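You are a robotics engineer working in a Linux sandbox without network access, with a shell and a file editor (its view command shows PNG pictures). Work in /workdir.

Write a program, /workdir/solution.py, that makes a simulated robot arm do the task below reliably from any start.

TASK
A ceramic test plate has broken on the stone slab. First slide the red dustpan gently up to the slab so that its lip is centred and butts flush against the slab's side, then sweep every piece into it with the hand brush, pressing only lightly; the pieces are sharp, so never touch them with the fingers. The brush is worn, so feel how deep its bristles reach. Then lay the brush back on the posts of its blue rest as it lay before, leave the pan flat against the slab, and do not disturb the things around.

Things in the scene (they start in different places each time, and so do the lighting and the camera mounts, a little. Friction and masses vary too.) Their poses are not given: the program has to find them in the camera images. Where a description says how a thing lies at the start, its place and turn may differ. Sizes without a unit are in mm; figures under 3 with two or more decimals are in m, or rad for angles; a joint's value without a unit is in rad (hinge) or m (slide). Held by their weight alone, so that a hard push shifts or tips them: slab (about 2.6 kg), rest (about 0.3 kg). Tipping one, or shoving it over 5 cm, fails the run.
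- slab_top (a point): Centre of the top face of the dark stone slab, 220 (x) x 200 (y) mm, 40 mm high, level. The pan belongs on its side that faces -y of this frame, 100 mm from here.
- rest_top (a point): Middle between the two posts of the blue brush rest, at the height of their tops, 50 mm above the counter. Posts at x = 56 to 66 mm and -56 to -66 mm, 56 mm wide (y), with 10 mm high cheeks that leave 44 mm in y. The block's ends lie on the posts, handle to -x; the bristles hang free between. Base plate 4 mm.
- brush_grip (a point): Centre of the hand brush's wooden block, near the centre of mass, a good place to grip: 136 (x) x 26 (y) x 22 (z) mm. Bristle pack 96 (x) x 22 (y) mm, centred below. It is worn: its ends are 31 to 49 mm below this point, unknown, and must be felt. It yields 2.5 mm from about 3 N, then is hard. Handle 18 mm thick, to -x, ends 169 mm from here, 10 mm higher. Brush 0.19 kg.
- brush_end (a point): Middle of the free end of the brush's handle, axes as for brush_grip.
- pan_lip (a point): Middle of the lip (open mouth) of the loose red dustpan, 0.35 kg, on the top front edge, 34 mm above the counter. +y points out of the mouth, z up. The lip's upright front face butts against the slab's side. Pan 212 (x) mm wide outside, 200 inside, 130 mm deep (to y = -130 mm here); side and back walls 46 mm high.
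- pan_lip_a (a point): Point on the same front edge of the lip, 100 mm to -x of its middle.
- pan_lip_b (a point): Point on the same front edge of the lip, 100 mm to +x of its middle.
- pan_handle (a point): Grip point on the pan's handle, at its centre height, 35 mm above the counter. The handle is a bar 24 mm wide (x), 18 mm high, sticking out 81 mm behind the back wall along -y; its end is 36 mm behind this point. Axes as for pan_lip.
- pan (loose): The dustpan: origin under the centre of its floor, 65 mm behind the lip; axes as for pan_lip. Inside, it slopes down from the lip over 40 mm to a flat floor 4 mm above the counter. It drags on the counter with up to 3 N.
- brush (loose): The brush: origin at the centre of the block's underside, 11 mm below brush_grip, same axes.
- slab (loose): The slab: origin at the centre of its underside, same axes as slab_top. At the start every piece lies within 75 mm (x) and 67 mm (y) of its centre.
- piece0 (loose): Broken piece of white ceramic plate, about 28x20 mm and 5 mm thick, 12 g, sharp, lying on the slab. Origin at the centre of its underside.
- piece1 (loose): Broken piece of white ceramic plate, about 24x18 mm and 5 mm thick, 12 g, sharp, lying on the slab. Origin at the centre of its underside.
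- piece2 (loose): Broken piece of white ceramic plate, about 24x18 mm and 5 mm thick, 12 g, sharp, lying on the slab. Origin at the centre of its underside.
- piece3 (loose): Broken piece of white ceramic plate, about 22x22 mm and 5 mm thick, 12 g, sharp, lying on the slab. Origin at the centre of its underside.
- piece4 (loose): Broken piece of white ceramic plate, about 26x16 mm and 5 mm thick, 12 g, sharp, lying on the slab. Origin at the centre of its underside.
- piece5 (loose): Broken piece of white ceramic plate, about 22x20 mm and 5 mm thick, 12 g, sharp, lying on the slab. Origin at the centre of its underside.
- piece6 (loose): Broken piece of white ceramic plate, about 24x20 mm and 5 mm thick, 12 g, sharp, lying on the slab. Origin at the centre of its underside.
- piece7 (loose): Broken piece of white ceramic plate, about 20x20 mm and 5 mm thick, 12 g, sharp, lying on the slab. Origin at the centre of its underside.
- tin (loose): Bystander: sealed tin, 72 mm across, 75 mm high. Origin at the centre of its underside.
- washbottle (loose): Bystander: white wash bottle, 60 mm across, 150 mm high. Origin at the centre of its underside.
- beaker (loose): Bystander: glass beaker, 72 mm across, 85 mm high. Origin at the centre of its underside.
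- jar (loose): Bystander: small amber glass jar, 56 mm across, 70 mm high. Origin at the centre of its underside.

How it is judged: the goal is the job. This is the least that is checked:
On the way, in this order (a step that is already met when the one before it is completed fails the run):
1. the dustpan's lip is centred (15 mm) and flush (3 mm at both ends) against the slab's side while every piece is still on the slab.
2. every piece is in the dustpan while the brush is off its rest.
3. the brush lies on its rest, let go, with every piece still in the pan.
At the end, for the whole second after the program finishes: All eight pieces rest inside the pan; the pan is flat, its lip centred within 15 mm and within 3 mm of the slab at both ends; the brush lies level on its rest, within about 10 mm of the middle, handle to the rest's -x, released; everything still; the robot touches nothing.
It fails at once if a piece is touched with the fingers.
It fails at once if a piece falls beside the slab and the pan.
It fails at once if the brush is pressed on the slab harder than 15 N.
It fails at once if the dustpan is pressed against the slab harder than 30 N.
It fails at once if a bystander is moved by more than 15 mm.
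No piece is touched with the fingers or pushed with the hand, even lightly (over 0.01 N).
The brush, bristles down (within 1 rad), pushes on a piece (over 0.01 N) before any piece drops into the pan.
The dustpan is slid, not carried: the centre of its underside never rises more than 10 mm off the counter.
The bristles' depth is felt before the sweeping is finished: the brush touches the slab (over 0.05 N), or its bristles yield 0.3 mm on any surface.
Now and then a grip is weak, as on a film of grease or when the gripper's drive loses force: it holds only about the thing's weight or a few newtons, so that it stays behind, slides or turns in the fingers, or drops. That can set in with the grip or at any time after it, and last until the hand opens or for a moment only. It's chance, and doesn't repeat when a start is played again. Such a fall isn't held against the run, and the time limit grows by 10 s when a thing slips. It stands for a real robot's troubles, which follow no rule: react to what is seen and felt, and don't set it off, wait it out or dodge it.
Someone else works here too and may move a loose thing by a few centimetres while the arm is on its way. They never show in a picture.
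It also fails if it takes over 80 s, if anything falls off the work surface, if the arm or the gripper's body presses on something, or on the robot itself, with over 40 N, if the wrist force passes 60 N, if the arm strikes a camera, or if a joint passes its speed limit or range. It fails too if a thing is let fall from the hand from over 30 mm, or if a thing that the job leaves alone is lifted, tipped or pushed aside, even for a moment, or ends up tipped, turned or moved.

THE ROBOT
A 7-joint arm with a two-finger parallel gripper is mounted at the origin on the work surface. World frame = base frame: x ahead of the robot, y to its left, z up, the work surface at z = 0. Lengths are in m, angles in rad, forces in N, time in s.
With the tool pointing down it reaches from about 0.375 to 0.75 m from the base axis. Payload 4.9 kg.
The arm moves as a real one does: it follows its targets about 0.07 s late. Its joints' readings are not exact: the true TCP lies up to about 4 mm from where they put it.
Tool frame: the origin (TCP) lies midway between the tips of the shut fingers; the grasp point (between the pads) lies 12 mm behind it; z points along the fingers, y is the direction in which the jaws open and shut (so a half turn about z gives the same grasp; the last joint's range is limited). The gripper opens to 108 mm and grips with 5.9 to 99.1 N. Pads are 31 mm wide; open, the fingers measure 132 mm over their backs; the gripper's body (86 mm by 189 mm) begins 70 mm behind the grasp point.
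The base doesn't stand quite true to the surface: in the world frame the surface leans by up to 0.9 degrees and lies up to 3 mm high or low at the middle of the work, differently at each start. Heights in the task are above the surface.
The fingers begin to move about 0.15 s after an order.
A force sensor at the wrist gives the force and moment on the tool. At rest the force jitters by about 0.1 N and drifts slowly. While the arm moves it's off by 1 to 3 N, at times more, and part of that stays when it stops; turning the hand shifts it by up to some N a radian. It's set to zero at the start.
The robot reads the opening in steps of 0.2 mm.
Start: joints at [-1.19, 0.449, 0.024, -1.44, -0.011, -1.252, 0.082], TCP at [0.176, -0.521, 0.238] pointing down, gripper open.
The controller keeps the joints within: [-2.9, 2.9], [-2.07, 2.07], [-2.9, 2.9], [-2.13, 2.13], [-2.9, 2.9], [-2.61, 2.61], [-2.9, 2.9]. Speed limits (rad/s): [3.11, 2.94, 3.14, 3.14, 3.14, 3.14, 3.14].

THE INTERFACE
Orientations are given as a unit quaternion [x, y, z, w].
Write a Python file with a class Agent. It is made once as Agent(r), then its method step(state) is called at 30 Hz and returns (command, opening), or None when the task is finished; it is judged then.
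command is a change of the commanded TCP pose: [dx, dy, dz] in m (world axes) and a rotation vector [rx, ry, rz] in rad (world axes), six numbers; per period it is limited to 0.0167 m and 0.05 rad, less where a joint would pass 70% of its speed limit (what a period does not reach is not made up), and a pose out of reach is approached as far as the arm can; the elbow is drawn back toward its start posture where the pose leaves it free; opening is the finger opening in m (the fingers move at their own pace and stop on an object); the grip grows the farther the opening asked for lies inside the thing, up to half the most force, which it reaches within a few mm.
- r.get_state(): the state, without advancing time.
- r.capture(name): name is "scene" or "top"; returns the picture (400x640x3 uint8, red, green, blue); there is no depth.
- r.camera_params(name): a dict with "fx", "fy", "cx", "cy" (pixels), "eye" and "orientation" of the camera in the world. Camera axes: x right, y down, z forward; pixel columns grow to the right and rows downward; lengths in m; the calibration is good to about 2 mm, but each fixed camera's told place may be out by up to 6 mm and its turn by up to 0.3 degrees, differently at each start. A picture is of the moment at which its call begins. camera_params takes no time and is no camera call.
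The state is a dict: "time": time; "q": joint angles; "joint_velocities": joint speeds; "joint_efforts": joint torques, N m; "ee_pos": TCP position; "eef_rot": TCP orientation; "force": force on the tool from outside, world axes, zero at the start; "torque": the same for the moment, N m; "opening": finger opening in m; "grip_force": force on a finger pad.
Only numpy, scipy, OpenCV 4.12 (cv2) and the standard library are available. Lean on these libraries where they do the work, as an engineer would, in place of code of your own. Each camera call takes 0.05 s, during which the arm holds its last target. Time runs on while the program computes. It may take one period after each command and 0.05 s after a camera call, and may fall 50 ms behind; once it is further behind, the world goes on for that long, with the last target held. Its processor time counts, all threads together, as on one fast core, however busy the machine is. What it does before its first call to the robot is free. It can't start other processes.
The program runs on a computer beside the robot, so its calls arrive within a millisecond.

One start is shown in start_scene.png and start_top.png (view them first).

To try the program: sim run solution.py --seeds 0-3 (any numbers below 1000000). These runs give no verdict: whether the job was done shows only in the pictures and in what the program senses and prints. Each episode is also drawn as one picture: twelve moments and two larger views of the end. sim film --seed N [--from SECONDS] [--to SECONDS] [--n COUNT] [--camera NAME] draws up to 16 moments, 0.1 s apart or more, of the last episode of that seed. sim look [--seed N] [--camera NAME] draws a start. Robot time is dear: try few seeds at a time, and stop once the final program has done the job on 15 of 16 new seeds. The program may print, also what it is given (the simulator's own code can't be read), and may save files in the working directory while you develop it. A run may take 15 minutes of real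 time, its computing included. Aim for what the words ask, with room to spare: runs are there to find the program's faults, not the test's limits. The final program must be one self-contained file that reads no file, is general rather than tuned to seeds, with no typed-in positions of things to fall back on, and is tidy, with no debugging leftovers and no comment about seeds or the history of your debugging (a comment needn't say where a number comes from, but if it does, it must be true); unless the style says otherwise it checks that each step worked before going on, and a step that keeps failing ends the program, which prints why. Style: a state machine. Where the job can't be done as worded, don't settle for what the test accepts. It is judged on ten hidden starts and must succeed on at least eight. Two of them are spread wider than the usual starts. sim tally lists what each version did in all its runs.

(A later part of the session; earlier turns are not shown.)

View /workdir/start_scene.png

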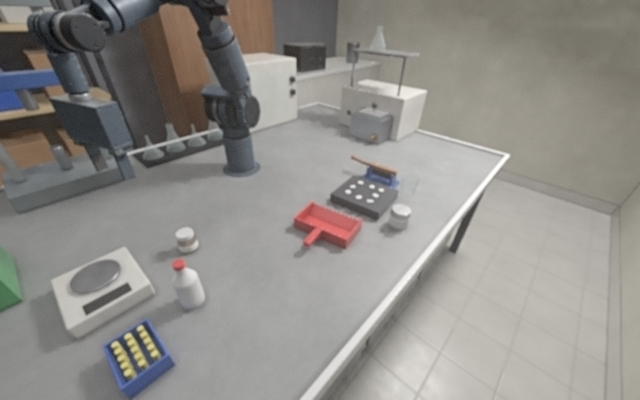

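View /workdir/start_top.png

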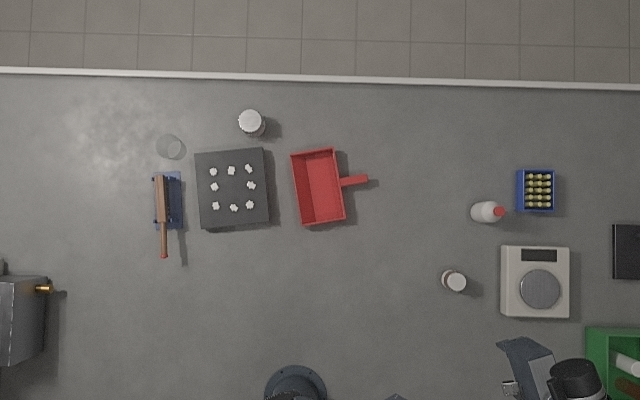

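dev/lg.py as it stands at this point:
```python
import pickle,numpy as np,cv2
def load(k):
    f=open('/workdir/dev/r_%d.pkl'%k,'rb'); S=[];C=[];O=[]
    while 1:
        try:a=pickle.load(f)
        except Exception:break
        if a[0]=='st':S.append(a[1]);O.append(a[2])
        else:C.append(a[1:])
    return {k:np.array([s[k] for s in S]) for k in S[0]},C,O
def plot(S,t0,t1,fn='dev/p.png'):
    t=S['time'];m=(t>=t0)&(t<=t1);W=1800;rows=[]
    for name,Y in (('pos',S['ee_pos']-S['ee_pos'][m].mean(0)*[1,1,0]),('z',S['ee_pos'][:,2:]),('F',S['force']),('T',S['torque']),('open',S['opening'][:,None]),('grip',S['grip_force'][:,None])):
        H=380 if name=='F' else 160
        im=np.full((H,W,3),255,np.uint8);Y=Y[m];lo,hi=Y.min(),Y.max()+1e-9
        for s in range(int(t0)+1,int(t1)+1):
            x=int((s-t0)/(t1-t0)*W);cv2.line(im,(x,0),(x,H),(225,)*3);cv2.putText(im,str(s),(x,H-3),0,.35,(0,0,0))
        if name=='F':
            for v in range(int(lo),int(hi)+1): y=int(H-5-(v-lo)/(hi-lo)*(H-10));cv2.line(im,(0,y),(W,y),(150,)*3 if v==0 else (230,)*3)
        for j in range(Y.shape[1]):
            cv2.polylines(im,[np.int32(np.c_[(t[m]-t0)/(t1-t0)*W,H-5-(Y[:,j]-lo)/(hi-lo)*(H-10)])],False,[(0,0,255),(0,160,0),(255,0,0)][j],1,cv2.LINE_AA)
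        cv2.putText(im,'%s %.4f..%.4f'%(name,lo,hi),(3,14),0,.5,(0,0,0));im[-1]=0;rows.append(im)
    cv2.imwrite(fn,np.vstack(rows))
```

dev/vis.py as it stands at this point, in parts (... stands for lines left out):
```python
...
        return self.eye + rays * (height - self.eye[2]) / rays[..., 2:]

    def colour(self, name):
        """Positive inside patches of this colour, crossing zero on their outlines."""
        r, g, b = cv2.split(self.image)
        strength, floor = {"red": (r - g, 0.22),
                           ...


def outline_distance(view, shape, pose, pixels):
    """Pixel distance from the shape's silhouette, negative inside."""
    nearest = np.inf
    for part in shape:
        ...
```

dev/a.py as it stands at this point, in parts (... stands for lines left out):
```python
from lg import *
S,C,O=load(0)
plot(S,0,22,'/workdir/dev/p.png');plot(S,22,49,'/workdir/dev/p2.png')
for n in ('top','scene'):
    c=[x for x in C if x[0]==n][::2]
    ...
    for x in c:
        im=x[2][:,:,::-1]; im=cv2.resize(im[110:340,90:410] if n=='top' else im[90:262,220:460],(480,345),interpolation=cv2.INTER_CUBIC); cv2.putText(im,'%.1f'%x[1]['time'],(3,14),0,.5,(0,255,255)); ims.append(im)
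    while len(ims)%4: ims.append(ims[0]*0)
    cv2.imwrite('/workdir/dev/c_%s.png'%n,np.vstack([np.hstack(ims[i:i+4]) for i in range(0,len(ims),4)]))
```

```bash
cd /workdir; cat > solution.py <<'E'
"""Slide a dustpan up to a slab, sweep broken pieces into it and lay the brush back on its rest.

Poses are kept in the top camera's own frame, with the counter as the plane z = 0. The offset
from that frame to the robot's readings is learned on the way, by touching and gripping things.
"""
from collections import Counter

import cv2
import numpy as np
from scipy.ndimage import gaussian_filter1d
from scipy.optimize import least_squares
from scipy.spatial.transform import Rotation

cv2.setNumThreads(1)

DT = 1 / 30
X, Y, UP = np.eye(3)

SLAB_HALF = np.array([0.110, 0.100])
SLAB_TOP = 0.040
PAN_DEPTH = 0.130
PAN_HANDLE = np.array([0.0, -0.175, 0.035])
HANDLE_WIDTH = 0.024
BLOCK_WIDTH = 0.026
BLOCK_HALF_HEIGHT = 0.011
BRISTLE_HALF = np.array([0.048, 0.011])
BRISTLE_DEPTHS = (0.031, 0.049)
BRUSH_ON_REST = 0.061       # height of the brush's grip point when it lies on the posts
REST_CLEARANCE = 0.066      # height at which the bristles pass over the rest's cheeks
FINGERTIP = 0.012           # from the grasp point down to the TCP
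PAD_HALF = 0.0155
TRAVEL_HEIGHT = 0.19
FIRM_GRIP = 30.0


# ---------------------------------------------------------------- geometry

class Pose:
    """A rigid frame; a * b is frame b given within frame a."""

    def __init__(self, pos=(0, 0, 0), yaw=0.0, pitch=0.0, roll=0.0, rot=None):
        self.pos = np.array(pos, float)
        self.rot = Rotation.from_euler("ZYX", [yaw, pitch, roll]).as_matrix() if rot is None else rot

    def __mul__(self, other):
        return Pose(self.world(other.pos), rot=self.rot @ other.rot)

    def inverse(self):
        return Pose(-self.pos @ self.rot, rot=self.rot.T)

    def world(self, local):
        return np.asarray(local) @ self.rot.T + self.pos

    def local(self, world):
        return (np.asarray(world) - self.pos) @ self.rot

    def raised(self, height):
        return Pose(self.pos + height * UP, rot=self.rot)

    def at_height(self, height):
        return self.raised(height - self.pos[2])

    def near(self, other, distance, angle):
        turn = Rotation.from_matrix(self.rot.T @ other.rot).magnitude()
        return np.linalg.norm(self.pos - other.pos) < distance and turn < angle

    @property
    def yaw(self):
        return np.arctan2(self.rot[1, 0], self.rot[0, 0])

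    @property
    def pitch(self):
        return -np.arcsin(self.rot[2, 0])


def box(xs, ys, zs):
    """Corners of a box given in mm."""
    return np.array([(x, y, z) for x in xs for y in ys for z in zs]) / 1000


def rod(start, end, radius):
    """Points on the rims of a cylinder given in mm."""
    across = np.linalg.svd([np.subtract(end, start)])[2][1:]
    turn = np.arange(12) * np.pi / 6
    rim = radius * np.column_stack([np.cos(turn), np.sin(turn)]) @ across
    return np.vstack([rim + start, rim + end]) / 1000


# Shapes are unions of convex parts. The pan's origin is under the middle of its lip, the rest's
# and the slab's are under their middles, and the brush's is its grip point.
PAN = [box((-106, 106), (-130, 0), (0, 34)), box((-106, 106), (-130, -124), (0, 46)),
       box((-106, -100), (-130, 0), (0, 46)), box((100, 106), (-130, 0), (0, 46)),
       box((-12, 12), (-211, -100), (26, 44))]
BRUSH = [box((-68, 68), (-13, 13), (-11, 11)), rod((-50, 0, 0), (-100, 0, 2), 9),
         rod((-100, 0, 2), (-169, 0, 10), 9), rod((-160, 0, 9), (-169, 0, 10), 11)]
BRISTLES = box((-48, 48), (-11, 11), (-45, 0))
REST = [box((-85, 85), (-40, 40), (0, 4)),
        box((56, 66), (-28, 28), (0, 60)), box((-66, -56), (-28, 28), (0, 60))]
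SLAB = [box((-110, 110), (-100, 100), (40,))]

# The hand frame sits at the grasp point, with z up along the fingers and y across the jaws.
TOOL_IN_HAND = Pose((0, 0, -FINGERTIP), roll=np.pi)
HAND_ON_PAN = Pose(PAN_HANDLE, yaw=-np.pi / 2)
DOCKED = Pose((0, -SLAB_HALF[1], 0))


def arm_parts(hand, q, opening):
    """Convex parts that cover the gripper, wrist, forearm and elbow."""
    jaw = 500 * opening
    gripper = [box((-17, 17), (jaw, jaw + 17), (-12, 70)), box((-17, 17), (-jaw - 17, -jaw), (-12, 70)),
               box((-26, 26), (-97, 97), (68, 195)), box((-72, 0), (-22, 22), (75, 130)),
               rod((0, 0, 190), (0, 0, 342), 30)]
    wrist = (hand * TOOL_IN_HAND * Pose((0, 0, -0.354), yaw=np.pi - q[6], pitch=q[5]))
    elbow = wrist * Pose((0, 0.05, -0.365), yaw=-q[4])
    return ([hand.world(part) for part in gripper]
            + [wrist.world(rod((0, -28, 0), (0, 128, 0), 43)),
               wrist.world(rod((0, 50, -30), (0, 50, -365), 52)),
               elbow.world(rod((0, -30, 0), (0, 185, 0), 85))])


# ------------------------------------------------------------------ vision

class View:
    """One camera's picture, with a mask of what is hidden in it."""

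    def __init__(self, frames, params, shift):
        image = np.mean(frames, axis=0, dtype=np.float32)
        usual = np.median(image[130:330:4, 150:450:4].reshape(-1, 3), axis=0)
        self.image = image / usual          # the counter becomes a neutral grey of about 1
        self.frame = Pose(params["eye"], rot=Rotation.from_quat(params["orientation"]).as_matrix())
        self.focal = np.array([params["fx"], params["fy"]])
        self.centre = np.array([params["cx"], params["cy"]]) + shift
        self.hidden = np.zeros(image.shape[:2], np.uint8)
        self.levels = {}

    def project(self, points):
        seen = self.frame.local(points)
        return seen[..., :2] / seen[..., 2:] * self.focal + self.centre

    def sample(self, channel, points):
        pixels = np.float32(self.project(points))
        return cv2.remap(np.float32(channel), pixels[..., 0], pixels[..., 1], cv2.INTER_LINEAR)

    def hide(self, parts):
        for part in parts:
            hull = cv2.convexHull(np.int32(np.round(self.project(part))))
            cv2.fillConvexPoly(self.hidden, hull, 1)
            cv2.polylines(self.hidden, [hull], True, 1, 3)

    def colour(self, name):
        """Positive inside patches of this colour, crossing zero on their outlines."""
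        if name not in self.levels:
            r, g, b = cv2.split(self.image)
            if name == "red":
                strength, floor = r - g, 0.2
            elif name == "wood":            # blind to the blue beside it
                strength, floor = r - g - 0.45 * (g - b), 0.07
            else:                           # blind to the wood beside it
                strength, floor = b - g - 0.67 * (g - r), 0.06
            peak = cv2.dilate(cv2.blur(strength, (3, 3)), np.ones((5, 5), np.uint8))
            level = strength - np.maximum(0.5 * peak, floor)
            if name == "wood":
                pan = np.uint8((r - g > 0.15) & (g - b < 0.2 * (r - g)))
                pan = cv2.morphologyEx(pan, cv2.MORPH_OPEN, np.ones((7, 7), np.uint8))
                level[cv2.dilate(pan, np.ones((7, 7), np.uint8)) > 0] = -floor
            self.levels[name] = level
        return self.levels[name]

    def evidence(self, name):
        """1 where the colour shows, -1 where it does not, 0 where that cannot be seen."""
        return np.where(self.hidden, 0, np.sign(self.colour(name)))

    def white(self):
        """Mask of small patches that are much whiter than what surrounds them."""
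        white = self.image.min(2)
        around = cv2.morphologyEx(white, cv2.MORPH_OPEN, np.ones((25, 25), np.uint8))
        mask = np.uint8((white > 1.5 * around + 0.05) & (white > 0.75 * self.image[..., 0]))
        return cv2.morphologyEx(mask * (1 - self.hidden), cv2.MORPH_OPEN, np.ones((3, 3), np.uint8))


def search(maps, shape, height, centre, reach, yaws, border=0.0, cell=0.004):
    """Coarse pose: slide the shape's footprint over (view, evidence) maps rectified at a height.
    Evidence on a border around the footprint counts against it. Returns score, (x, y) and yaw."""
    half = int(max(np.hypot(*part.T[:2]).max() for part in shape) / cell) + 4
    nx, ny = (np.broadcast_to(reach, 2) / cell).astype(int) + half
    xs, ys = centre[0] + cell * np.arange(-nx, nx + 1), centre[1] + cell * np.arange(-ny, ny + 1)
    grid = np.stack(np.broadcast_arrays(xs, ys[:, None], height), -1)
    plan = sum(view.sample(evidence, grid) for view, evidence in maps)
    results = []
    for yaw in yaws:
        inside = np.zeros((2 * half + 1,) * 2, np.uint8)
        turned = Pose(yaw=yaw)
        for part in shape:
            corners = turned.world(part)[:, :2] / cell + half
            cv2.fillConvexPoly(inside, cv2.convexHull(np.int32(corners * 16)), 1, shift=4)
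        ring = cv2.dilate(inside, np.ones((7, 7), np.uint8)) - inside
        template = np.float32(inside / inside.sum() - border * ring / ring.sum())
        _, score, _, (i, j) = cv2.minMaxLoc(cv2.matchTemplate(plan, template, cv2.TM_CCORR))
        results.append((score, (xs[i + half], ys[j + half]), yaw))
    return max(results)


def outline_distance(view, shape, pose, pixels):
    """Pixel distance from the shape's silhouette, negative inside."""
    nearest = np.inf
    for part in shape:
        corners = view.project(pose.world(part))
        hull = corners[cv2.convexHull(np.float32(corners), returnPoints=False)[:, 0]]
        edges = np.roll(hull, -1, axis=0) - hull
        normals = edges[:, ::-1] * (1, -1) / np.linalg.norm(edges, axis=1, keepdims=True)
        nearest = np.minimum(nearest, (pixels @ normals.T - (hull * normals).sum(1)).max(1))
    return nearest


def outline(view, colour, shape, pose, margin):
    """Sub-pixel points on the colour's visible outlines that lie near the shape's silhouette."""
    level = view.colour(colour)
    found = []
    for axis, (a, b) in enumerate(((level[:, :-1], level[:, 1:]), (level[:-1], level[1:]))):
        rows, cols = np.nonzero((a > 0) != (b > 0))
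        points = np.column_stack([cols, rows]).astype(float)
        points[:, axis] += a[rows, cols] / (a[rows, cols] - b[rows, cols])
        found.append(points[view.hidden[rows, cols] == 0])
    points = np.vstack(found)
    return points[np.abs(outline_distance(view, shape, pose, points)) < margin]


def fit(views, colour, shape, guess, free=("x", "y", "yaw"), margin=6.0):
    """Refine a pose on a colour's outlines, moving it only in the named ways within its own
    frame. Returns the pose and the number of outline points that agree with it."""
    outlines = [outline(view, colour, shape, guess, margin) for view in views]
    slots = [("x", "y", "z", "yaw", "pitch").index(name) for name in free]

    def pose_of(x):
        change = np.zeros(5)
        change[slots] = x[:len(slots)]
        return guess * Pose(0.001 * change[:3], *(0.01 * change[3:]))

    def misfit(x):
        pose, bleeds = pose_of(x), x[len(slots):]       # colour bleeds a little past the edges
        gaps = [outline_distance(view, shape, pose, points) - bleed
                for view, points, bleed in zip(views, outlines, bleeds)]
        return np.concatenate(gaps + [0.02 * x[:len(slots)], 3 * bleeds])

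    x = np.zeros(len(slots) + len(views))
    for scale in (1.5, 0.4):
        x = least_squares(misfit, x, loss="cauchy", f_scale=scale, max_nfev=12, xtol=1e-3).x
    return pose_of(x), int((np.abs(misfit(x)[:-len(x)]) < 0.8).sum())


def locate(views, colour, shape, z, centre, reach, yaws):
    """Pose of a level thing whose origin is at height z, and the number of points that agree."""
    maps = [(view, view.evidence(colour)) for view in views]
    _, place, yaw = search(maps, shape, z + shape[0][:, 2].mean(), centre, reach, yaws)
    return fit(views, colour, shape, Pose((*place, z), yaw))


def slab_edges(view, shade, covered, slab, inward, length):
    """Points (x, y, z, axis, side) where the even grey of the slab's top first ends, going
    outward from inside and stepping over the pieces."""
    step = 0.0005
    across = np.arange(-inward, inward + 0.01, step)
    found = []
    for axis, side in ((0, -1), (0, 1), (1, -1), (1, 1)):
        grid = np.full((60, len(across), 3), SLAB_TOP)
        grid[..., axis] = side * (SLAB_HALF[axis] + across)
        grid[..., 1 - axis] = np.linspace(-length, length, 60)[:, None]
        grid = slab.world(grid)
        slopes = gaussian_filter1d(view.sample(shade, grid), 2, order=1) * (0.003 / step)
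        slopes[view.sample(covered, grid) > 0] = 0
        hidden = view.sample(view.hidden, grid)
        for points, slope, blind in zip(*(a.reshape(10, 6, *a.shape[1:]).mean(1)
                                          for a in (grid, slopes, hidden))):
            first = np.argmax(np.abs(slope) > 0.05)
            peak = first + np.abs(slope[first:first + 14]).argmax()
            if first > 0 and not blind[:peak + 4].any():
                found.append((*points[peak], axis, side))
    return np.array(found).reshape(-1, 5)


def locate_slab(view, centre, reach, yaws):
    """Pose of the slab, and the number of edge points (of 40) that agree. Its shadow can be as
    dark as it is, so the dark patch only gives a start and the edges are sought from inside."""
    grey = view.image @ np.float32([0.3, 0.59, 0.11]) + 0.05
    dark = -np.log(cv2.morphologyEx(grey, cv2.MORPH_OPEN, np.ones((13, 13), np.uint8)))
    dark[(view.colour("red") > 0) | (view.colour("blue") > 0)] = 0
    dark[view.hidden > 0] = 0.2
    _, place, yaw = search([(view, dark)], SLAB, SLAB_TOP, centre, reach, yaws, border=1.0)
    _, labels, stats, _ = cv2.connectedComponentsWithStats(view.white())
    piece_sized = np.uint8(stats[:, 2:4].max(1) <= 30)
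    covered = cv2.dilate(piece_sized[labels], np.ones((9, 9), np.uint8))
    x = np.array([*place, yaw])

    def pose_of(x):
        return Pose((x[0], x[1], 0), x[2])

    def misfit(x, edges):
        axis, side = edges[:, 3].astype(int), edges[:, 4]
        out = side * pose_of(x).local(edges[:, :3])[np.arange(len(axis)), axis]
        return 1000 * (out - SLAB_HALF[axis])

    for inward, length, scales in ((0.045, 0.06, (8, 2)), (0.012, 0.09, (2, 0.7))):
        edges = slab_edges(view, np.log(grey), covered, pose_of(x), inward, length)
        if len(edges) < 8:
            return pose_of(x), 0
        for scale in scales:
            x = least_squares(misfit, x, loss="cauchy", f_scale=scale, x_scale=(1, 1, 10), args=(edges,)).x
    return pose_of(x), int((np.abs(misfit(x, edges)) < 2.5).sum())


def white_points(view, frame, xs, ys, height, cell=0.002):
    """Points of a grid over a rectangle in the frame that show white ceramic."""
    grid = np.stack(np.broadcast_arrays(np.arange(*xs, cell), np.arange(*ys, cell)[:, None], height), -1)
    mask = np.uint8(view.sample(view.white(), frame.world(grid)) > 0.5)
    return grid[cv2.morphologyEx(mask, cv2.MORPH_OPEN, np.ones((4, 4), np.uint8)) > 0]


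def pieces_on_slab(view, slab):
    return white_points(view, slab, (-0.107, 0.108), (-0.104, 0.098), SLAB_TOP + 0.005)


def pieces_in_pan(view, pan):
    return white_points(view, pan, (-0.1, 0.1), (-0.125, 0.0), 0.012)


def fan(middle, spread, step=0.06):
    return middle + np.arange(-spread, spread + step / 2, step)


def plan_lanes(points):
    """The brush's middle, across the slab, for the one or two strokes that cover the points."""
    low, high = points[:, 0].min(), points[:, 0].max()
    if high - low < 2 * BRISTLE_HALF[0] - 0.016:
        middle = (low + high) / 2
        lanes = [np.clip(0.0, min(middle, high - 0.030), max(middle, low + 0.030))]
    else:
        lanes = [low + BRISTLE_HALF[0] - 0.012, high - BRISTLE_HALF[0] + 0.012]
    return list(np.clip(lanes, -0.062, 0.062))


# --------------------------------------------------------------------- arm

class Failure(Exception):
    """The job cannot go on."""


class BrushLost(Exception):
    """The brush has left the fingers."""


class Arm:
    """Motions of the hand frame. Each is a generator of one command per period."""

    def __init__(self, state):
        self.state = state
        self.offset = np.zeros(3)           # robot's readings minus camera frame
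        self.target = self.reading()
        self.opening = state["opening"]
        self.carrying = False
        self.forces = []

    def update(self, state):
        self.state = state
        self.forces = self.forces[-5:] + [state["force"]]

    def reading(self):
        tool = Pose(self.state["ee_pos"], rot=Rotation.from_quat(self.state["eef_rot"]).as_matrix())
        return tool * TOOL_IN_HAND.inverse()

    def hand(self):
        return Pose(-self.offset) * self.reading()

    def aim(self):
        return Pose(-self.offset) * self.target

    def force(self, periods=4):
        return np.mean(self.forces[-periods:], axis=0)

    def grips(self, width):
        return abs(self.state["opening"] - width) < 0.003 and self.state["grip_force"] > FIRM_GRIP

    def command(self, pose):
        if self.carrying and self.state["opening"] < 0.015:
            raise BrushLost
        old = self.target * TOOL_IN_HAND
        self.target = Pose(self.offset) * pose
        new = self.target * TOOL_IN_HAND
        return np.r_[new.pos - old.pos, Rotation.from_matrix(new.rot @ old.rot.T).as_rotvec()]

    def nudge(self, shift):
        return self.command(Pose(shift) * self.aim())

    def wait(self, seconds):
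        for _ in range(round(seconds / DT)):
            yield self.nudge(np.zeros(3))

    def path(self, goal, speed):
        """Poses along a straight move with a smooth start and stop."""
        start = self.aim()
        shift = goal.pos - start.pos
        turn = Rotation.from_matrix(goal.rot @ start.rot.T).as_rotvec()
        distance, angle = np.linalg.norm(shift), np.linalg.norm(turn)
        duration = max(1.57 * distance / speed, 1.57 * angle, np.sqrt(5 * distance), np.sqrt(angle), DT)
        periods = int(np.ceil(duration / DT))
        for share in (1 - np.cos(np.pi * np.arange(1, periods + 1) / periods)) / 2:
            yield Pose(start.pos + share * shift, rot=Rotation.from_rotvec(share * turn).as_matrix() @ start.rot)

    def move(self, goal, speed=0.25, settle=0.0, limit=np.inf):
        """Returns False, after backing off, if the force changes by more than the limit."""
        base, passed = self.force(), []
        for pose in self.path(goal, speed):
            passed.append(self.hand())
            yield self.command(pose)
            if np.linalg.norm(self.force(1) - base) > limit:
                yield self.command(Pose(passed[-3:][0].pos, rot=pose.rot))
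                yield from self.wait(0.2)
                return False
        yield from self.wait(settle)
        return True

    def travel(self, goal):
        """Go to a pose; a long way is taken above everything on the counter."""
        if np.linalg.norm((goal.pos - self.aim().pos)[:2]) > 0.07:
            if self.aim().pos[2] < TRAVEL_HEIGHT:
                yield from self.move(self.aim().at_height(TRAVEL_HEIGHT))
            yield from self.move(goal.at_height(TRAVEL_HEIGHT), speed=0.42)
        elif self.aim().pos[2] < goal.pos[2] - 0.005:
            yield from self.move(self.aim().at_height(goal.pos[2]))
        yield from self.move(goal, settle=0.2)

    def slide(self, goal, base):
        """Drag a gripped thing, giving way up and down to the counter. False if it is blocked."""
        rise = 0.0
        for pose in self.path(goal.at_height(self.aim().pos[2]), 0.07):
            load = self.force(2) - base
            if np.linalg.norm(load[:2]) > 10:
                return False
            rise += 3e-5 * (load[2] - np.clip(load[2], -1.0, 1.5))
            yield self.command(pose.raised(np.clip(rise, -0.004, 0.004)))
        yield from self.wait(0.2)
        return True

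    def probe(self, direction, reach, speed, threshold, base=None):
        """Creep along a direction until something pushes back. Returns whether it did."""
        base = self.force() if base is None else base
        for _ in range(int(reach / (speed * DT))):
            yield self.nudge(direction * speed * DT)
            if (base - self.force(1)) @ direction > threshold:
                yield from self.wait(0.17)
                if (base - self.force(3)) @ direction > 0.8 * threshold:
                    return True
        return False

    def fingers(self, opening):
        """Order an opening and wait until the fingers have stopped."""
        self.opening = opening
        yield from self.wait(0.3)
        for _ in range(30):
            before = self.state["opening"]
            yield from self.wait(2 * DT)
            if abs(self.state["opening"] - before) < 0.0005:
                break


# ------------------------------------------------------------ state machine

class Agent:
    """Each state is a generator that moves the arm and returns the next state."""

    MAX_VISITS = {"sweep": 8, "reach_lane": 12, "lift_brush": 6, "close_on_brush": 7}

    def __init__(self, r):
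        self.r = r
        self.arm = Arm(r.get_state())
        self.scene_shift = np.zeros(2)      # pixels that bring the scene camera into agreement
        self.pan = self.slab = self.brush = self.rest = None
        self.held = None                    # the brush in the hand frame
        self.height_felt = False
        self.contact = None                 # height of the grip point when the bristles touch the slab
        self.lanes = []
        self.lane_y = 0.0
        self.piece_area = 0
        self.swept = False
        self.free_force = np.zeros(3)
        self.trouble = "no reason noted"
        self.machine = self.run()

    def step(self, state):
        self.arm.update(state)
        command = next(self.machine, None)
        return None if command is None else (command, self.arm.opening)

    def run(self):
        state, visits = self.survey, Counter()
        try:
            while state is not None:
                name = state.__name__
                visits[name] += 1
                if visits[name] > self.MAX_VISITS.get(name, 5):
                    raise Failure(f"{name} keeps failing: {self.trouble}")
                try:
                    state = yield from state()
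                except BrushLost:
                    state = self.retry("the brush fell out of the fingers", self.find_brush)
            print(f"Done after {self.arm.state['time']:.1f} s.")
        except Failure as failure:
            print(f"Stopped at {self.arm.state['time']:.1f} s: {failure}.")

    def retry(self, trouble, state):
        self.trouble = trouble
        print(f"{self.arm.state['time']:.1f} s: {trouble}; going to {state.__name__}.")
        return state

    # Looking

    def look(self, camera="top"):
        frames = [self.r.capture(camera) for _ in range(2)]
        view = View(frames, self.r.camera_params(camera), self.scene_shift * (camera == "scene"))
        view.hide(arm_parts(self.arm.hand(), self.arm.state["q"], self.arm.state["opening"]))
        return view

    def align_scene(self, colour, shape, pose):
        """Shift the scene camera's picture so that it agrees with a known pose."""
        view = self.look("scene")
        seen, agreeing = fit([view], colour, shape, pose, ("x", "z"))
        if agreeing >= 30:
            self.scene_shift += view.project(seen.pos) - view.project(pose.pos)

    def see_pan(self, views, near):
        pan, agreeing = locate(views, "red", PAN, 0, near.pos, 0.07, fan(near.yaw, 0.42))
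        if agreeing >= 120:
            self.pan = pan
        return agreeing >= 120

    def see_slab(self, top):
        slab, agreeing = locate_slab(top, self.slab.pos, 0.07, fan(self.slab.yaw, 0.3))
        if agreeing >= 20:
            self.slab = slab
        return agreeing >= 20

    def see_rest(self, top):
        """Find the rest behind the brush; the brush stays masked in this view afterwards."""
        top.hide([self.brush.world(part) for part in BRUSH + [BRISTLES]])
        rest, agreeing = locate([top], "blue", REST, 0, self.rest.pos, 0.06, fan(self.rest.yaw, 0.3))
        if agreeing >= 50:
            self.rest = rest
        return agreeing >= 50

    def see_brush(self, views, near, free):
        """Fit the brush from several starts about a pose, in case it has slid or turned."""
        best = (near, 0)
        for drop, pitch in ((0, 0), (0.015, 0), (0, -0.25), (0, 0.25), (0, -0.55), (0, 0.55)):
            found = fit(views, "wood", BRUSH, near * Pose(-drop * UP, pitch=pitch), free)
            best = max(best, found, key=lambda result: result[1])
            if best[1] >= 150:
                break
        self.brush = best[0]
        return best[1] >= 90

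    def grip_holds(self, top):
        """Look at the brush in the hand. If it has slipped, note how it sits now."""
        hand = self.arm.hand()
        if not self.see_brush([top, self.look("scene")], hand * self.held, ("x", "y", "z", "pitch")):
            return False
        held = hand.inverse() * self.brush
        held.pos[1] = 0
        if not held.near(self.held, 0.005, 0.035):
            self.held = held
            return False
        return self.arm.grips(BLOCK_WIDTH)

    def pan_docked(self):
        ends = self.slab.local(self.pan.world([[-0.1, 0, 0], [0.1, 0, 0]]))
        return abs(ends[:, 0].mean()) < 0.008 and (-SLAB_HALF[1] - ends[:, 1]).max() < 0.0028

    def carry(self, brush, **how):
        """Move the hand so that the brush in it comes to a pose."""
        return self.arm.move(brush * self.held.inverse(), **how)

    def clear_height(self):
        """Height of the grip point at which the bristles clear the rest and the slab."""
        return REST_CLEARANCE + (BRISTLE_DEPTHS[1] if self.contact is None else self.contact - SLAB_TOP)

    def over_rest(self):
        return np.linalg.norm(self.rest.local(self.brush.pos)[:2]) < 0.03

    # The pan

    def survey(self):
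        yield from self.arm.wait(DT)
        top = self.look()
        in_reach = ((0.55, 0.0), (0.25, 0.6), fan(0, 1.2))
        self.pan, pan_points = locate([top], "red", PAN, 0, *in_reach)
        self.brush, brush_points = locate([top], "wood", BRUSH, BRUSH_ON_REST, *in_reach)
        self.slab, slab_points = locate_slab(top, self.pan.world(0.17 * Y), 0.16, fan(self.pan.yaw, 0.72))
        if pan_points < 150 or brush_points < 90 or slab_points < 20:
            return self.retry("the pan, the brush or the slab was not found", self.survey)
        self.rest = self.brush.at_height(0)
        self.piece_area = len(pieces_on_slab(top, self.slab))
        self.align_scene("red", PAN, self.pan)
        return self.grip_pan

    def grip_pan(self):
        arm = self.arm
        arm.opening = 0.075
        grip = self.pan * HAND_ON_PAN
        yield from arm.travel(grip.raised(0.045))
        top = self.look()
        if not self.see_pan([top, self.look("scene")], self.pan):
            yield from arm.travel(Pose(grip.pos + 0.3 * Y, rot=grip.rot).at_height(TRAVEL_HEIGHT))
            self.see_pan([self.look()], self.pan)
            return self.retry("the pan could not be seen from above its handle", self.grip_pan)
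        if not grip.near(self.pan * HAND_ON_PAN, 0.006, 0.05):
            return self.retry("the pan has been moved", self.grip_pan)
        self.see_slab(top)
        if not (yield from arm.move(grip, speed=0.06, settle=0.15, limit=6)):
            return self.retry("the fingers met something beside the pan's handle", self.grip_pan)
        self.free_force = arm.force()
        yield from arm.fingers(0.01)
        if not arm.grips(HANDLE_WIDTH):
            yield from arm.fingers(0.075)
            return self.retry("no firm grip on the pan's handle", self.grip_pan)
        return self.slide_pan

    def slide_pan(self):
        """Bring the pan square to the slab and a little short of it, correcting by sight."""
        arm = self.arm
        expected = self.pan
        for attempt in range(4):
            top = self.look()
            if not self.see_pan([top, self.look("scene")], expected):
                break
            self.see_slab(top)
            grip = self.pan.inverse() * arm.aim()
            if attempt == 0:                # the jaws have just centred the handle
                arm.offset += self.pan.rot[:, 0] * self.pan.local(arm.hand().pos)[0]
                grip = self.pan.inverse() * arm.aim()
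            elif not self.pan.near(expected, 0.008, 0.06):
                break
            expected = self.slab * DOCKED * Pose(-0.008 * Y)
            if self.pan.near(expected, 0.004, 0.02):
                return self.butt_pan
            gap = -SLAB_HALF[1] - self.slab.local(self.pan.world(PAN[0]))[:, 1].max()
            if gap < 0.004:
                yield from arm.slide(Pose((gap - 0.008) * self.slab.rot[:, 1]) * arm.aim(), self.free_force)
            if not (yield from arm.slide(expected * grip, self.free_force)):
                break
        yield from arm.fingers(0.075)
        return self.retry("the pan did not follow the hand", self.grip_pan)

    def butt_pan(self):
        """Slide the lip up to the slab, let go, and nudge the back wall so that it seats flush."""
        arm = self.arm
        forward = self.slab.rot[:, 1]
        gap = -SLAB_HALF[1] - self.slab.local(self.pan.pos)[1]
        yield from arm.probe(forward, gap + 0.002, 0.008, 4.5, self.free_force)
        yield from arm.fingers(0.044)
        to_wall = -SLAB_HALF[1] - PAN_DEPTH - PAD_HALF - self.slab.local(arm.hand().pos)[1]
        base = arm.force()
        yield from arm.move(Pose(max(to_wall - 0.016, 0) * forward) * arm.aim(), speed=0.04, limit=5)
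        seated = yield from arm.probe(forward, 0.04, 0.009, 4.2, base)
        if seated:
            wall = -SLAB_HALF[1] - PAN_DEPTH - PAD_HALF
            arm.offset += forward * np.clip(self.slab.local(arm.hand().pos)[1] - wall, -0.015, 0.015)
        yield from arm.move(Pose(-0.012 * forward) * arm.aim())
        self.pan = self.slab * DOCKED
        if not seated:
            return self.retry("the pan did not come up against the slab", self.grip_pan)
        return self.final_check if self.swept and self.over_rest() else self.reach_brush

    # Taking the brush

    def reach_brush(self):
        """Hover over the brush on its rest, from where the pan and the slab are in full view."""
        arm = self.arm
        hover = self.brush.raised(BLOCK_HALF_HEIGHT + FINGERTIP + 0.018)
        if arm.aim().pos[2] < hover.pos[2] - 0.005:
            yield from arm.move(arm.aim().at_height(TRAVEL_HEIGHT))
        arm.opening = 0.06 if self.height_felt else 0.0
        yield from arm.travel(hover)
        top = self.look()
        brush, agreeing = locate([top], "wood", BRUSH, BRUSH_ON_REST, self.brush.pos, 0.07,
                                 fan(self.brush.yaw, 0.42))
        if agreeing < 70:
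            return self.retry("the brush could not be seen under the hand", self.reach_brush)
        moved, self.brush = not brush.near(self.brush, 0.005, 0.06), brush
        if moved:
            self.rest = brush.at_height(0)
            return self.retry("the brush has been moved", self.reach_brush)
        if not (self.see_slab(top) and self.see_pan([top], self.pan)):
            return self.retry("the slab or the pan could not be seen", self.reach_brush)
        if not self.pan_docked():
            return self.retry("the pan is not flush with the slab", self.grip_pan)
        if not self.height_felt:
            if not (yield from arm.probe(-UP, 0.034, 0.011, 2.5)):
                return self.retry("the fingertips did not find the brush's back", self.reach_brush)
            arm.offset[2] += arm.hand().pos[2] - (BRUSH_ON_REST + BLOCK_HALF_HEIGHT + FINGERTIP)
            self.height_felt = True
            yield from arm.move(arm.aim().raised(0.007))
            yield from arm.fingers(0.06)
        return self.close_on_brush

    def close_on_brush(self):
        arm = self.arm
        if not (yield from arm.move(self.brush, speed=0.06, settle=0.1, limit=6)):
            return self.retry("the fingers met something beside the brush", self.find_brush)
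        yield from arm.fingers(0.01)
        if not arm.grips(BLOCK_WIDTH):
            yield from arm.fingers(0.04)
            return self.retry("no firm grip on the brush", self.regrip_brush)
        hand = arm.hand()
        self.brush, agreeing = fit([self.look()], "wood", BRUSH, Pose(self.brush.pos, rot=hand.rot), ("x", "y"))
        if agreeing < 60:
            yield from arm.fingers(0.04)
            return self.retry("the brush could not be seen in the fingers", self.find_brush)
        if self.over_rest():                # its height is known here, and the jaws have centred it
            arm.offset += self.brush.rot[:, 1] * self.brush.local(hand.pos)[1]
            self.align_scene("wood", BRUSH, self.brush)
        self.held = arm.hand().inverse() * self.brush
        self.held.pos[1] = 0
        arm.carrying = True
        return self.lift_brush

    def lift_brush(self):
        """Lift a little and see that the brush comes along before it is carried anywhere."""
        yield from self.arm.move(self.arm.aim().raised(0.012), settle=0.25)
        top = self.look()
        if not self.grip_holds(top):
            return self.retry("the brush slipped as it was lifted", self.set_down)
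        if self.over_rest():
            self.see_rest(top)
            return self.inspect(top)
        return self.reach_lane if self.lanes else self.leave_slab

    def set_down(self):
        """Stand the slipping brush on what is under it and let go."""
        arm = self.arm
        if self.over_rest():
            level, lowest = self.rest.at_height(BRUSH_ON_REST), BRUSH_ON_REST
        else:
            level = Pose(self.brush.pos, arm.hand().yaw)
            lowest = SLAB_TOP + BRISTLE_DEPTHS[0] if self.contact is None else self.contact
        height = self.brush.pos[2]
        if abs(self.held.pitch) > 0.1:
            yield from self.carry(level.at_height(height))
        if self.contact is not None or self.over_rest():
            height = min(height, lowest + 0.005)
        yield from self.carry(level.at_height(height), speed=0.05, settle=0.15, limit=5)
        yield from arm.probe(-UP, max(height - lowest, 0) + 0.003, 0.011, 2.0)
        self.brush = arm.hand() * self.held
        arm.carrying = False
        yield from arm.fingers(0.04)
        return self.regrip_brush

    def regrip_brush(self):
        """See how the brush lies between the open fingers."""
        yield from self.arm.wait(0.1)
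        level = Pose(self.brush.pos, self.brush.yaw)
        seen = self.see_brush([self.look(), self.look("scene")], level, ("x", "y", "z", "yaw", "pitch"))
        if not seen or abs(self.arm.hand().local(self.brush.pos)[1]) > 0.007 or abs(self.brush.pitch) > 0.08:
            return self.retry("the brush is not standing between the fingers", self.find_brush)
        self.brush = Pose(self.brush.pos, self.brush.yaw)
        if self.over_rest():
            self.brush = self.brush.at_height(BRUSH_ON_REST)
        return self.close_on_brush

    def find_brush(self):
        raise Failure("the brush is lost")
        yield

    # Sweeping

    def inspect(self, top):
        """With the brush above its rest and the slab in full view, decide what is left to do."""
        if not (self.see_slab(top) and self.see_pan([top], self.pan)):
            return self.retry("the slab or the pan could not be seen", self.leave_slab)
        points = pieces_on_slab(top, self.slab)
        self.swept = len(points) == 0
        if self.swept and len(pieces_in_pan(top, self.pan)) < 0.5 * self.piece_area:
            raise Failure("the slab is bare but the pieces are not in the pan")
        if self.swept:
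            return self.lay_brush
        if not self.pan_docked():
            return self.retry("the pan is no longer flush with the slab", self.lay_brush)
        self.lanes = plan_lanes(points)
        self.lane_y = np.clip(points[:, 1].max() + BRISTLE_HALF[1] + 0.011, 0.088, 0.102)
        return self.reach_lane

    def far_strip(self, x, height):
        """A pose of the brush over the bare strip of the slab behind the pieces."""
        return self.slab * Pose((x, self.lane_y, height))

    def reach_lane(self):
        """Bring the brush behind the pieces, and check that it still sits right in the hand."""
        low = SLAB_TOP + BRISTLE_DEPTHS[1] + 0.008 if self.contact is None else self.contact + 0.009
        brush = self.arm.aim() * self.held
        if np.any(np.abs(self.slab.local(brush.pos)[:2]) > SLAB_HALF + 0.01):
            yield from self.carry(brush.at_height(self.clear_height()))
            yield from self.carry(self.far_strip(min(self.lanes[0], 0), self.clear_height()))
        yield from self.carry(self.far_strip(self.lanes[0], low), settle=0.2)
        if not self.grip_holds(self.look()):
            return self.retry("the brush has slipped in the fingers", self.set_down)
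        return self.sweep

    def sweep(self):
        """Feel for the slab with the bristles, stroke to the pan, and return over the swept lane."""
        arm = self.arm
        yield from arm.wait(0.1)
        base = arm.force()
        lowest = (SLAB_TOP + BRISTLE_DEPTHS[0] if self.contact is None else self.contact) - 0.006
        if not (yield from arm.probe(-UP, (arm.aim() * self.held).pos[2] - lowest, 0.012, 2.0, base)):
            self.brush = arm.hand() * self.held
            return self.retry("the bristles did not find the slab", self.set_down)
        self.contact = (arm.hand() * self.held).pos[2] + 0.0007
        start = self.far_strip(self.lanes[0], self.contact - 0.0007)
        end_x = np.clip(0.75 * self.lanes[0], -0.032, 0.032)    # lanes close in, clear of the pan's walls
        end = self.slab * Pose((end_x, 0.001 - SLAB_HALF[1], start.pos[2]))
        rise = 0.0
        for pose in arm.path(end * self.held.inverse(), 0.09):
            load = arm.force(3) - base
            if np.linalg.norm(load[:2]) > 8:
                self.lanes = self.lanes[:1]
                break
            y = self.slab.local(pose.pos)[1]
            if load[2] > 5.5:
                rise += 0.0002
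            elif load[2] < 1.8 and y > 0.015 - SLAB_HALF[1]:
                rise = max(rise - 0.00007, -0.001 - 0.02 * (self.lane_y - y))
            yield arm.command(pose.raised(rise))
        yield from arm.wait(0.15)
        yield from arm.move(Pose(0.015 * self.slab.rot[:, 1] + 0.009 * UP) * arm.aim())
        yield from self.carry(start.at_height(self.contact + 0.009), speed=0.3)
        self.lanes.pop(0)
        return self.reach_lane if self.lanes else self.leave_slab

    def leave_slab(self):
        """Check the grip while the slab is still under the brush, then go above the rest."""
        brush = self.arm.aim() * self.held
        if np.all(np.abs(self.slab.local(brush.pos)[:2]) < SLAB_HALF + 0.01):
            x = min(self.slab.local(brush.pos)[0], 0)
            yield from self.carry(self.far_strip(x, brush.pos[2] + 0.003), settle=0.2)
            if not self.grip_holds(self.look()):
                return self.retry("the brush has slipped in the fingers", self.set_down)
        yield from self.carry((self.arm.aim() * self.held).at_height(self.clear_height()))
        yield from self.carry(self.rest.at_height(self.clear_height()), settle=0.2)
        top = self.look()
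        holds = self.grip_holds(top)
        if not self.see_rest(top):
            return self.retry("the rest could not be seen", self.leave_slab)
        following = self.inspect(top)
        if not holds and following == self.reach_lane:
            return self.retry("the brush has slipped in the fingers", self.lay_brush)
        return following

    # Putting the brush back

    def lay_brush(self):
        arm = self.arm
        place = self.rest.at_height(BRUSH_ON_REST)
        height = (arm.aim() * self.held).pos[2]
        yield from self.carry(place.at_height(height))
        if not (yield from self.carry(place.raised(0.005), speed=0.07, settle=0.15, limit=7)):
            yield from self.carry(place.at_height(self.clear_height()))
            return self.retry("the brush met something on the way down", self.leave_slab)
        yield from arm.probe(-UP, 0.010, 0.008, 2.0)
        self.brush = place
        arm.carrying = False
        yield from arm.fingers(0.06)
        return self.final_check

    def final_check(self):
        arm = self.arm
        yield from arm.travel(self.brush.raised(0.07))
        top = self.look()
        place = self.rest.at_height(BRUSH_ON_REST)
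        if not self.see_brush([top, self.look("scene")], place, ("x", "y", "z", "yaw", "pitch")):
            return self.retry("the brush is not on its rest", self.find_brush)
        if not (self.see_slab(top) and self.see_pan([top], self.pan) and self.see_rest(top)):
            return self.retry("the slab, the pan or the rest could not be seen", self.final_check)
        lying = self.rest.at_height(BRUSH_ON_REST).inverse() * self.brush
        if np.abs(lying.pos).max() > 0.007 or abs(lying.pitch) > 0.05 or abs(lying.yaw) > 0.12:
            return self.retry("the brush does not lie right on its rest", self.find_brush)
        self.brush = Pose(self.brush.pos, self.brush.yaw).at_height(BRUSH_ON_REST)
        if not self.pan_docked():
            return self.retry("the pan is not flush with the slab", self.grip_pan)
        if len(pieces_on_slab(top, self.slab)):
            self.swept = False
            return self.retry("pieces are left on the slab", self.reach_brush)
        return None
E
cat > dev/off.py <<'E'
import sys; sys.path[:0]=['/workdir','/workdir/dev']
from solution import *
from lg import *
np.set_printoptions(precision=1,suppress=True,linewidth=200)
def hand(st,off=(0,0,0)): return Pose(-np.array(off,float))*Pose(st['ee_pos'],rot=Rotation.from_quat(st['eef_rot']).as_matrix())*TOOL_IN_HAND.inverse()
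def views(C,off=(0,0,0)):
    V=[]
    for a,b in zip(C[::2],C[1::2]):
        v=View([a[2],b[2]],a[3],np.zeros(2)); v.st=a[1]; v.name=a[0]; v.raw=a[2]; v.hand=hand(v.st,off)
        v.hide(arm_parts(v.hand,v.st['q'],v.st['opening'])); V.append(v)
    return V
def f(p): return np.r_[p.pos,p.yaw,p.pitch]*1000
E
cat > dev/a.py <<'E'
from off import *
S,C,O=load(0); V=views(C,(-0.005,-0.007,0.005))
T=[v for v in V if v.name=='top'];Sc=[v for v in V if v.name=='scene']
ims=[]
for v in [T[1],T[3],T[5],T[8],T[10],T[12],Sc[1],Sc[2],Sc[7]]:
    im=v.raw[:,:,::-1].copy(); cs,_=cv2.findContours(v.hidden,cv2.RETR_LIST,cv2.CHAIN_APPROX_NONE)
    im=im[100:360,60:440] if v.name=='top' else im[100:273,200:453]; o=(60,100) if v.name=='top' else (200,100); k=640/im.shape[1]
    im=cv2.resize(im,(640,438),interpolation=cv2.INTER_CUBIC)
    cv2.polylines(im,[np.int32((c-o+.5)*k) for c in cs],True,(0,255,0)); ims.append(im)
cv2.imwrite('/workdir/dev/z.png',np.vstack([np.hstack(ims[i:i+3]) for i in (0,3,6)]))
pan,n=locate([T[0]],'red',PAN,0,(0.55,0),(.25,.6),fan(0,1.2));print(f(pan),n)
slab,n=locate_slab(T[0],pan.world(.17*Y),.16,fan(pan.yaw,.72));print(f(slab),n)
seen,n=fit([Sc[0]],'red',PAN,pan,('x','z')); sh=Sc[0].project(seen.pos)-Sc[0].project(pan.pos);print(sh,n)
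for v in Sc: v.centre+=sh
for t in T:
    vs=[t]+[s for s in Sc if abs(s.st['time']-t.st['time'])<.3]
    a,n=locate([t],'red',PAN,0,pan.pos,.07,fan(pan.yaw,.42)); b,m=locate(vs,'red',PAN,0,pan.pos,.07,fan(pan.yaw,.42)); s,c=locate_slab(t,slab.pos,.07,fan(slab.yaw,.3))
    print(round(t.st['time'],1),f(slab.inverse()*a),n,f(slab.inverse()*b),m,f(slab.inverse()*s),c,len(pieces_on_slab(t,s)),len(pieces_in_pan(t,a)))
br,n=locate([T[0]],'wood',BRUSH,.061,(0.55,0),(.25,.6),fan(0,1.2));print(f(br),n)
t=T[5];br,n=fit([t],'wood',BRUSH,Pose(br.pos,rot=t.hand.rot),('x','y'));held=t.hand.inverse()*br;print(f(held),n)
seen,n=fit([Sc[4]],'wood',BRUSH,br,('x','z')); sh=Sc[4].project(seen.pos)-Sc[4].project(br.pos);print(sh,n)
for v in Sc: v.centre+=sh
for t in T[5:]:
    vs=[t]+[s for s in Sc if abs(s.st['time']-t.st['time'])<.3]
    b,m=fit(vs,'wood',BRUSH,t.hand*held if t is not T[-1] else br,('x','y','z','pitch'))
    t.hide([b.world(p) for p in BRUSH+[BRISTLES]]); r,k=locate([t],'blue',REST,0,br.pos,.06,fan(br.yaw,.3))
    print(round(t.st['time'],1),f((t.hand*held).inverse()*b),m,f(br.inverse()*r),k)
E
cd dev; OMP_NUM_THREADS=1 python3 a.py
```

View /workdir/dev/z.png

```text
[575.8  26.9   0.  -83.   -0. ] 310
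[ 595.4  181.4    0.  -197.5    0. ] 35
[-1.1 -3.8] 200
0.1 [  11.1 -155.4    0.   114.5   -0. ] 310 [  10.7 -155.4    0.   116.6   -0. ] 517 [ 0.1 -0.   0.   1.7 -0. ] 35 1271 0
3.7 [   9.  -153.5    0.   115.4   -0. ] 91 [   9.6 -153.7    0.   118.2   -0. ] 221 [-0.1  0.1  0.  -1.1 -0. ] 35 1660 0
6.2 [  16.8 -153.9    0.   123.8   -0. ] 139 [  16.6 -153.2    0.   128.4   -0. ] 229 [-0.1 -0.1  0.  -2.1 -0. ] 31 1442 0
7.7 [   5.1 -104.8    0.     3.9   -0. ] 104 [   5.1 -104.8    0.     3.9   -0. ] 104 [-0.  -0.2  0.  -0.3 -0. ] 30 1637 0
16.6 [   5.1 -100.8    0.     1.5   -0. ] 340 [   5.1 -100.8    0.     1.6   -0. ] 549 [ 0.2 -0.8  0.   2.6 -0. ] 38 1525 0
21.2 [   5.3 -100.8    0.     1.1   -0. ] 340 [   5.4 -100.7    0.     1.    -0. ] 548 [ 0.3 -1.3  0.   3.8 -0. ] 38 1715 0
22.0 [   5.3 -100.8    0.     1.1   -0. ] 342 [   5.3 -100.8    0.     1.2   -0. ] 552 [ 0.1 -1.5  0.   3.9 -0. ] 36 1565 0
22.8 [   5.2 -100.8    0.     1.4   -0. ] 342 [   5.2 -100.8    0.     1.8   -0. ] 553 [ 0.1 -1.7  0.   4.  -0. ] 40 1459 0
24.5 [   5.  -100.7    0.     1.8   -0. ] 337 [   5.  -100.8    0.     1.5   -0. ] 544 [-0.1 -1.7  0.   6.5 -0. ] 29 1538 0
33.7 [   5.  -100.8    0.     1.7   -0. ] 338 [   5.1 -100.8    0.     1.3   -0. ] 544 [-0.  -1.8  0.   5.9 -0. ] 32 608 431
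34.7 [   5.3 -100.7    0.     0.8   -0. ] 339 [   5.3 -100.8    0.     0.3   -0. ] 551 [ 0.1 -2.1  0.   4.  -0. ] 19 861 425
41.2 [   5.3 -100.7    0.     0.7   -0. ] 341 [   5.2 -100.8    0.     0.5   -0. ] 553 [ 0.2 -2.2  0.   1.9 -0. ] 21 290 661
43.3 [   5.2 -100.8    0.     1.2   -0. ] 344 [   5.2 -100.7    0.     1.4   -0. ] 558 [ 0.1 -0.8  0.   3.1 -0. ] 39 0 646
47.2 [   5.2 -100.8    0.     1.1   -0. ] 338 [   5.1 -100.7    0.     1.5   -0. ] 547 [ 0.1 -1.7  0.   1.3 -0. ] 39 0 650
[ 550.5  437.4   61.  -179.3   -0. ] 221
[ 1.4  3.3 -1.5 -0.   0. ] 119
[0.8 0.8] 20
21.2 [-0.8  0.7 -6.1 -0.  43. ] 161 [ -4.2   0.6 -61.   22.3   1.5] 89
22.0 [-0.7  0.  -3.5  0.  35.2] 163 [ -4.3   0.7 -61.   23.2   1.5] 88
22.8 [-1.7 -0.8 -1.8 -0.  37.9] 166 [ -4.2   0.6 -61.   22.4   1.5] 101
24.5 [-1.  -1.9 -2.   0.  34.3] 163 [  7.8   0.1 -61.   21.    1.5] 13
33.7 [-0.9 -1.6 -0.8 -0.  23.6] 156 [  3.9   0.2 -61.   41.1   1.5] 7
34.7 [-1.3 -2.6 -1.3  0.  26.1] 134 [-51.3 -54.  -60.9 240.    1.6] 0
41.2 [ -3.   -3.3   9.9  -0.  -39.9] 140 [  5.6 -31.5 -61.  300.    1.6] 0
43.3 [-1.6 -1.3 -1.5  0.  40.3] 172 [ -4.2   0.6 -61.   21.5   1.5] 100
47.2 [ -0.7  -1.8 -99.5   0.1  30.4] 249 [ -4.1   0.5 -61.   23.1   1.5] 136
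```

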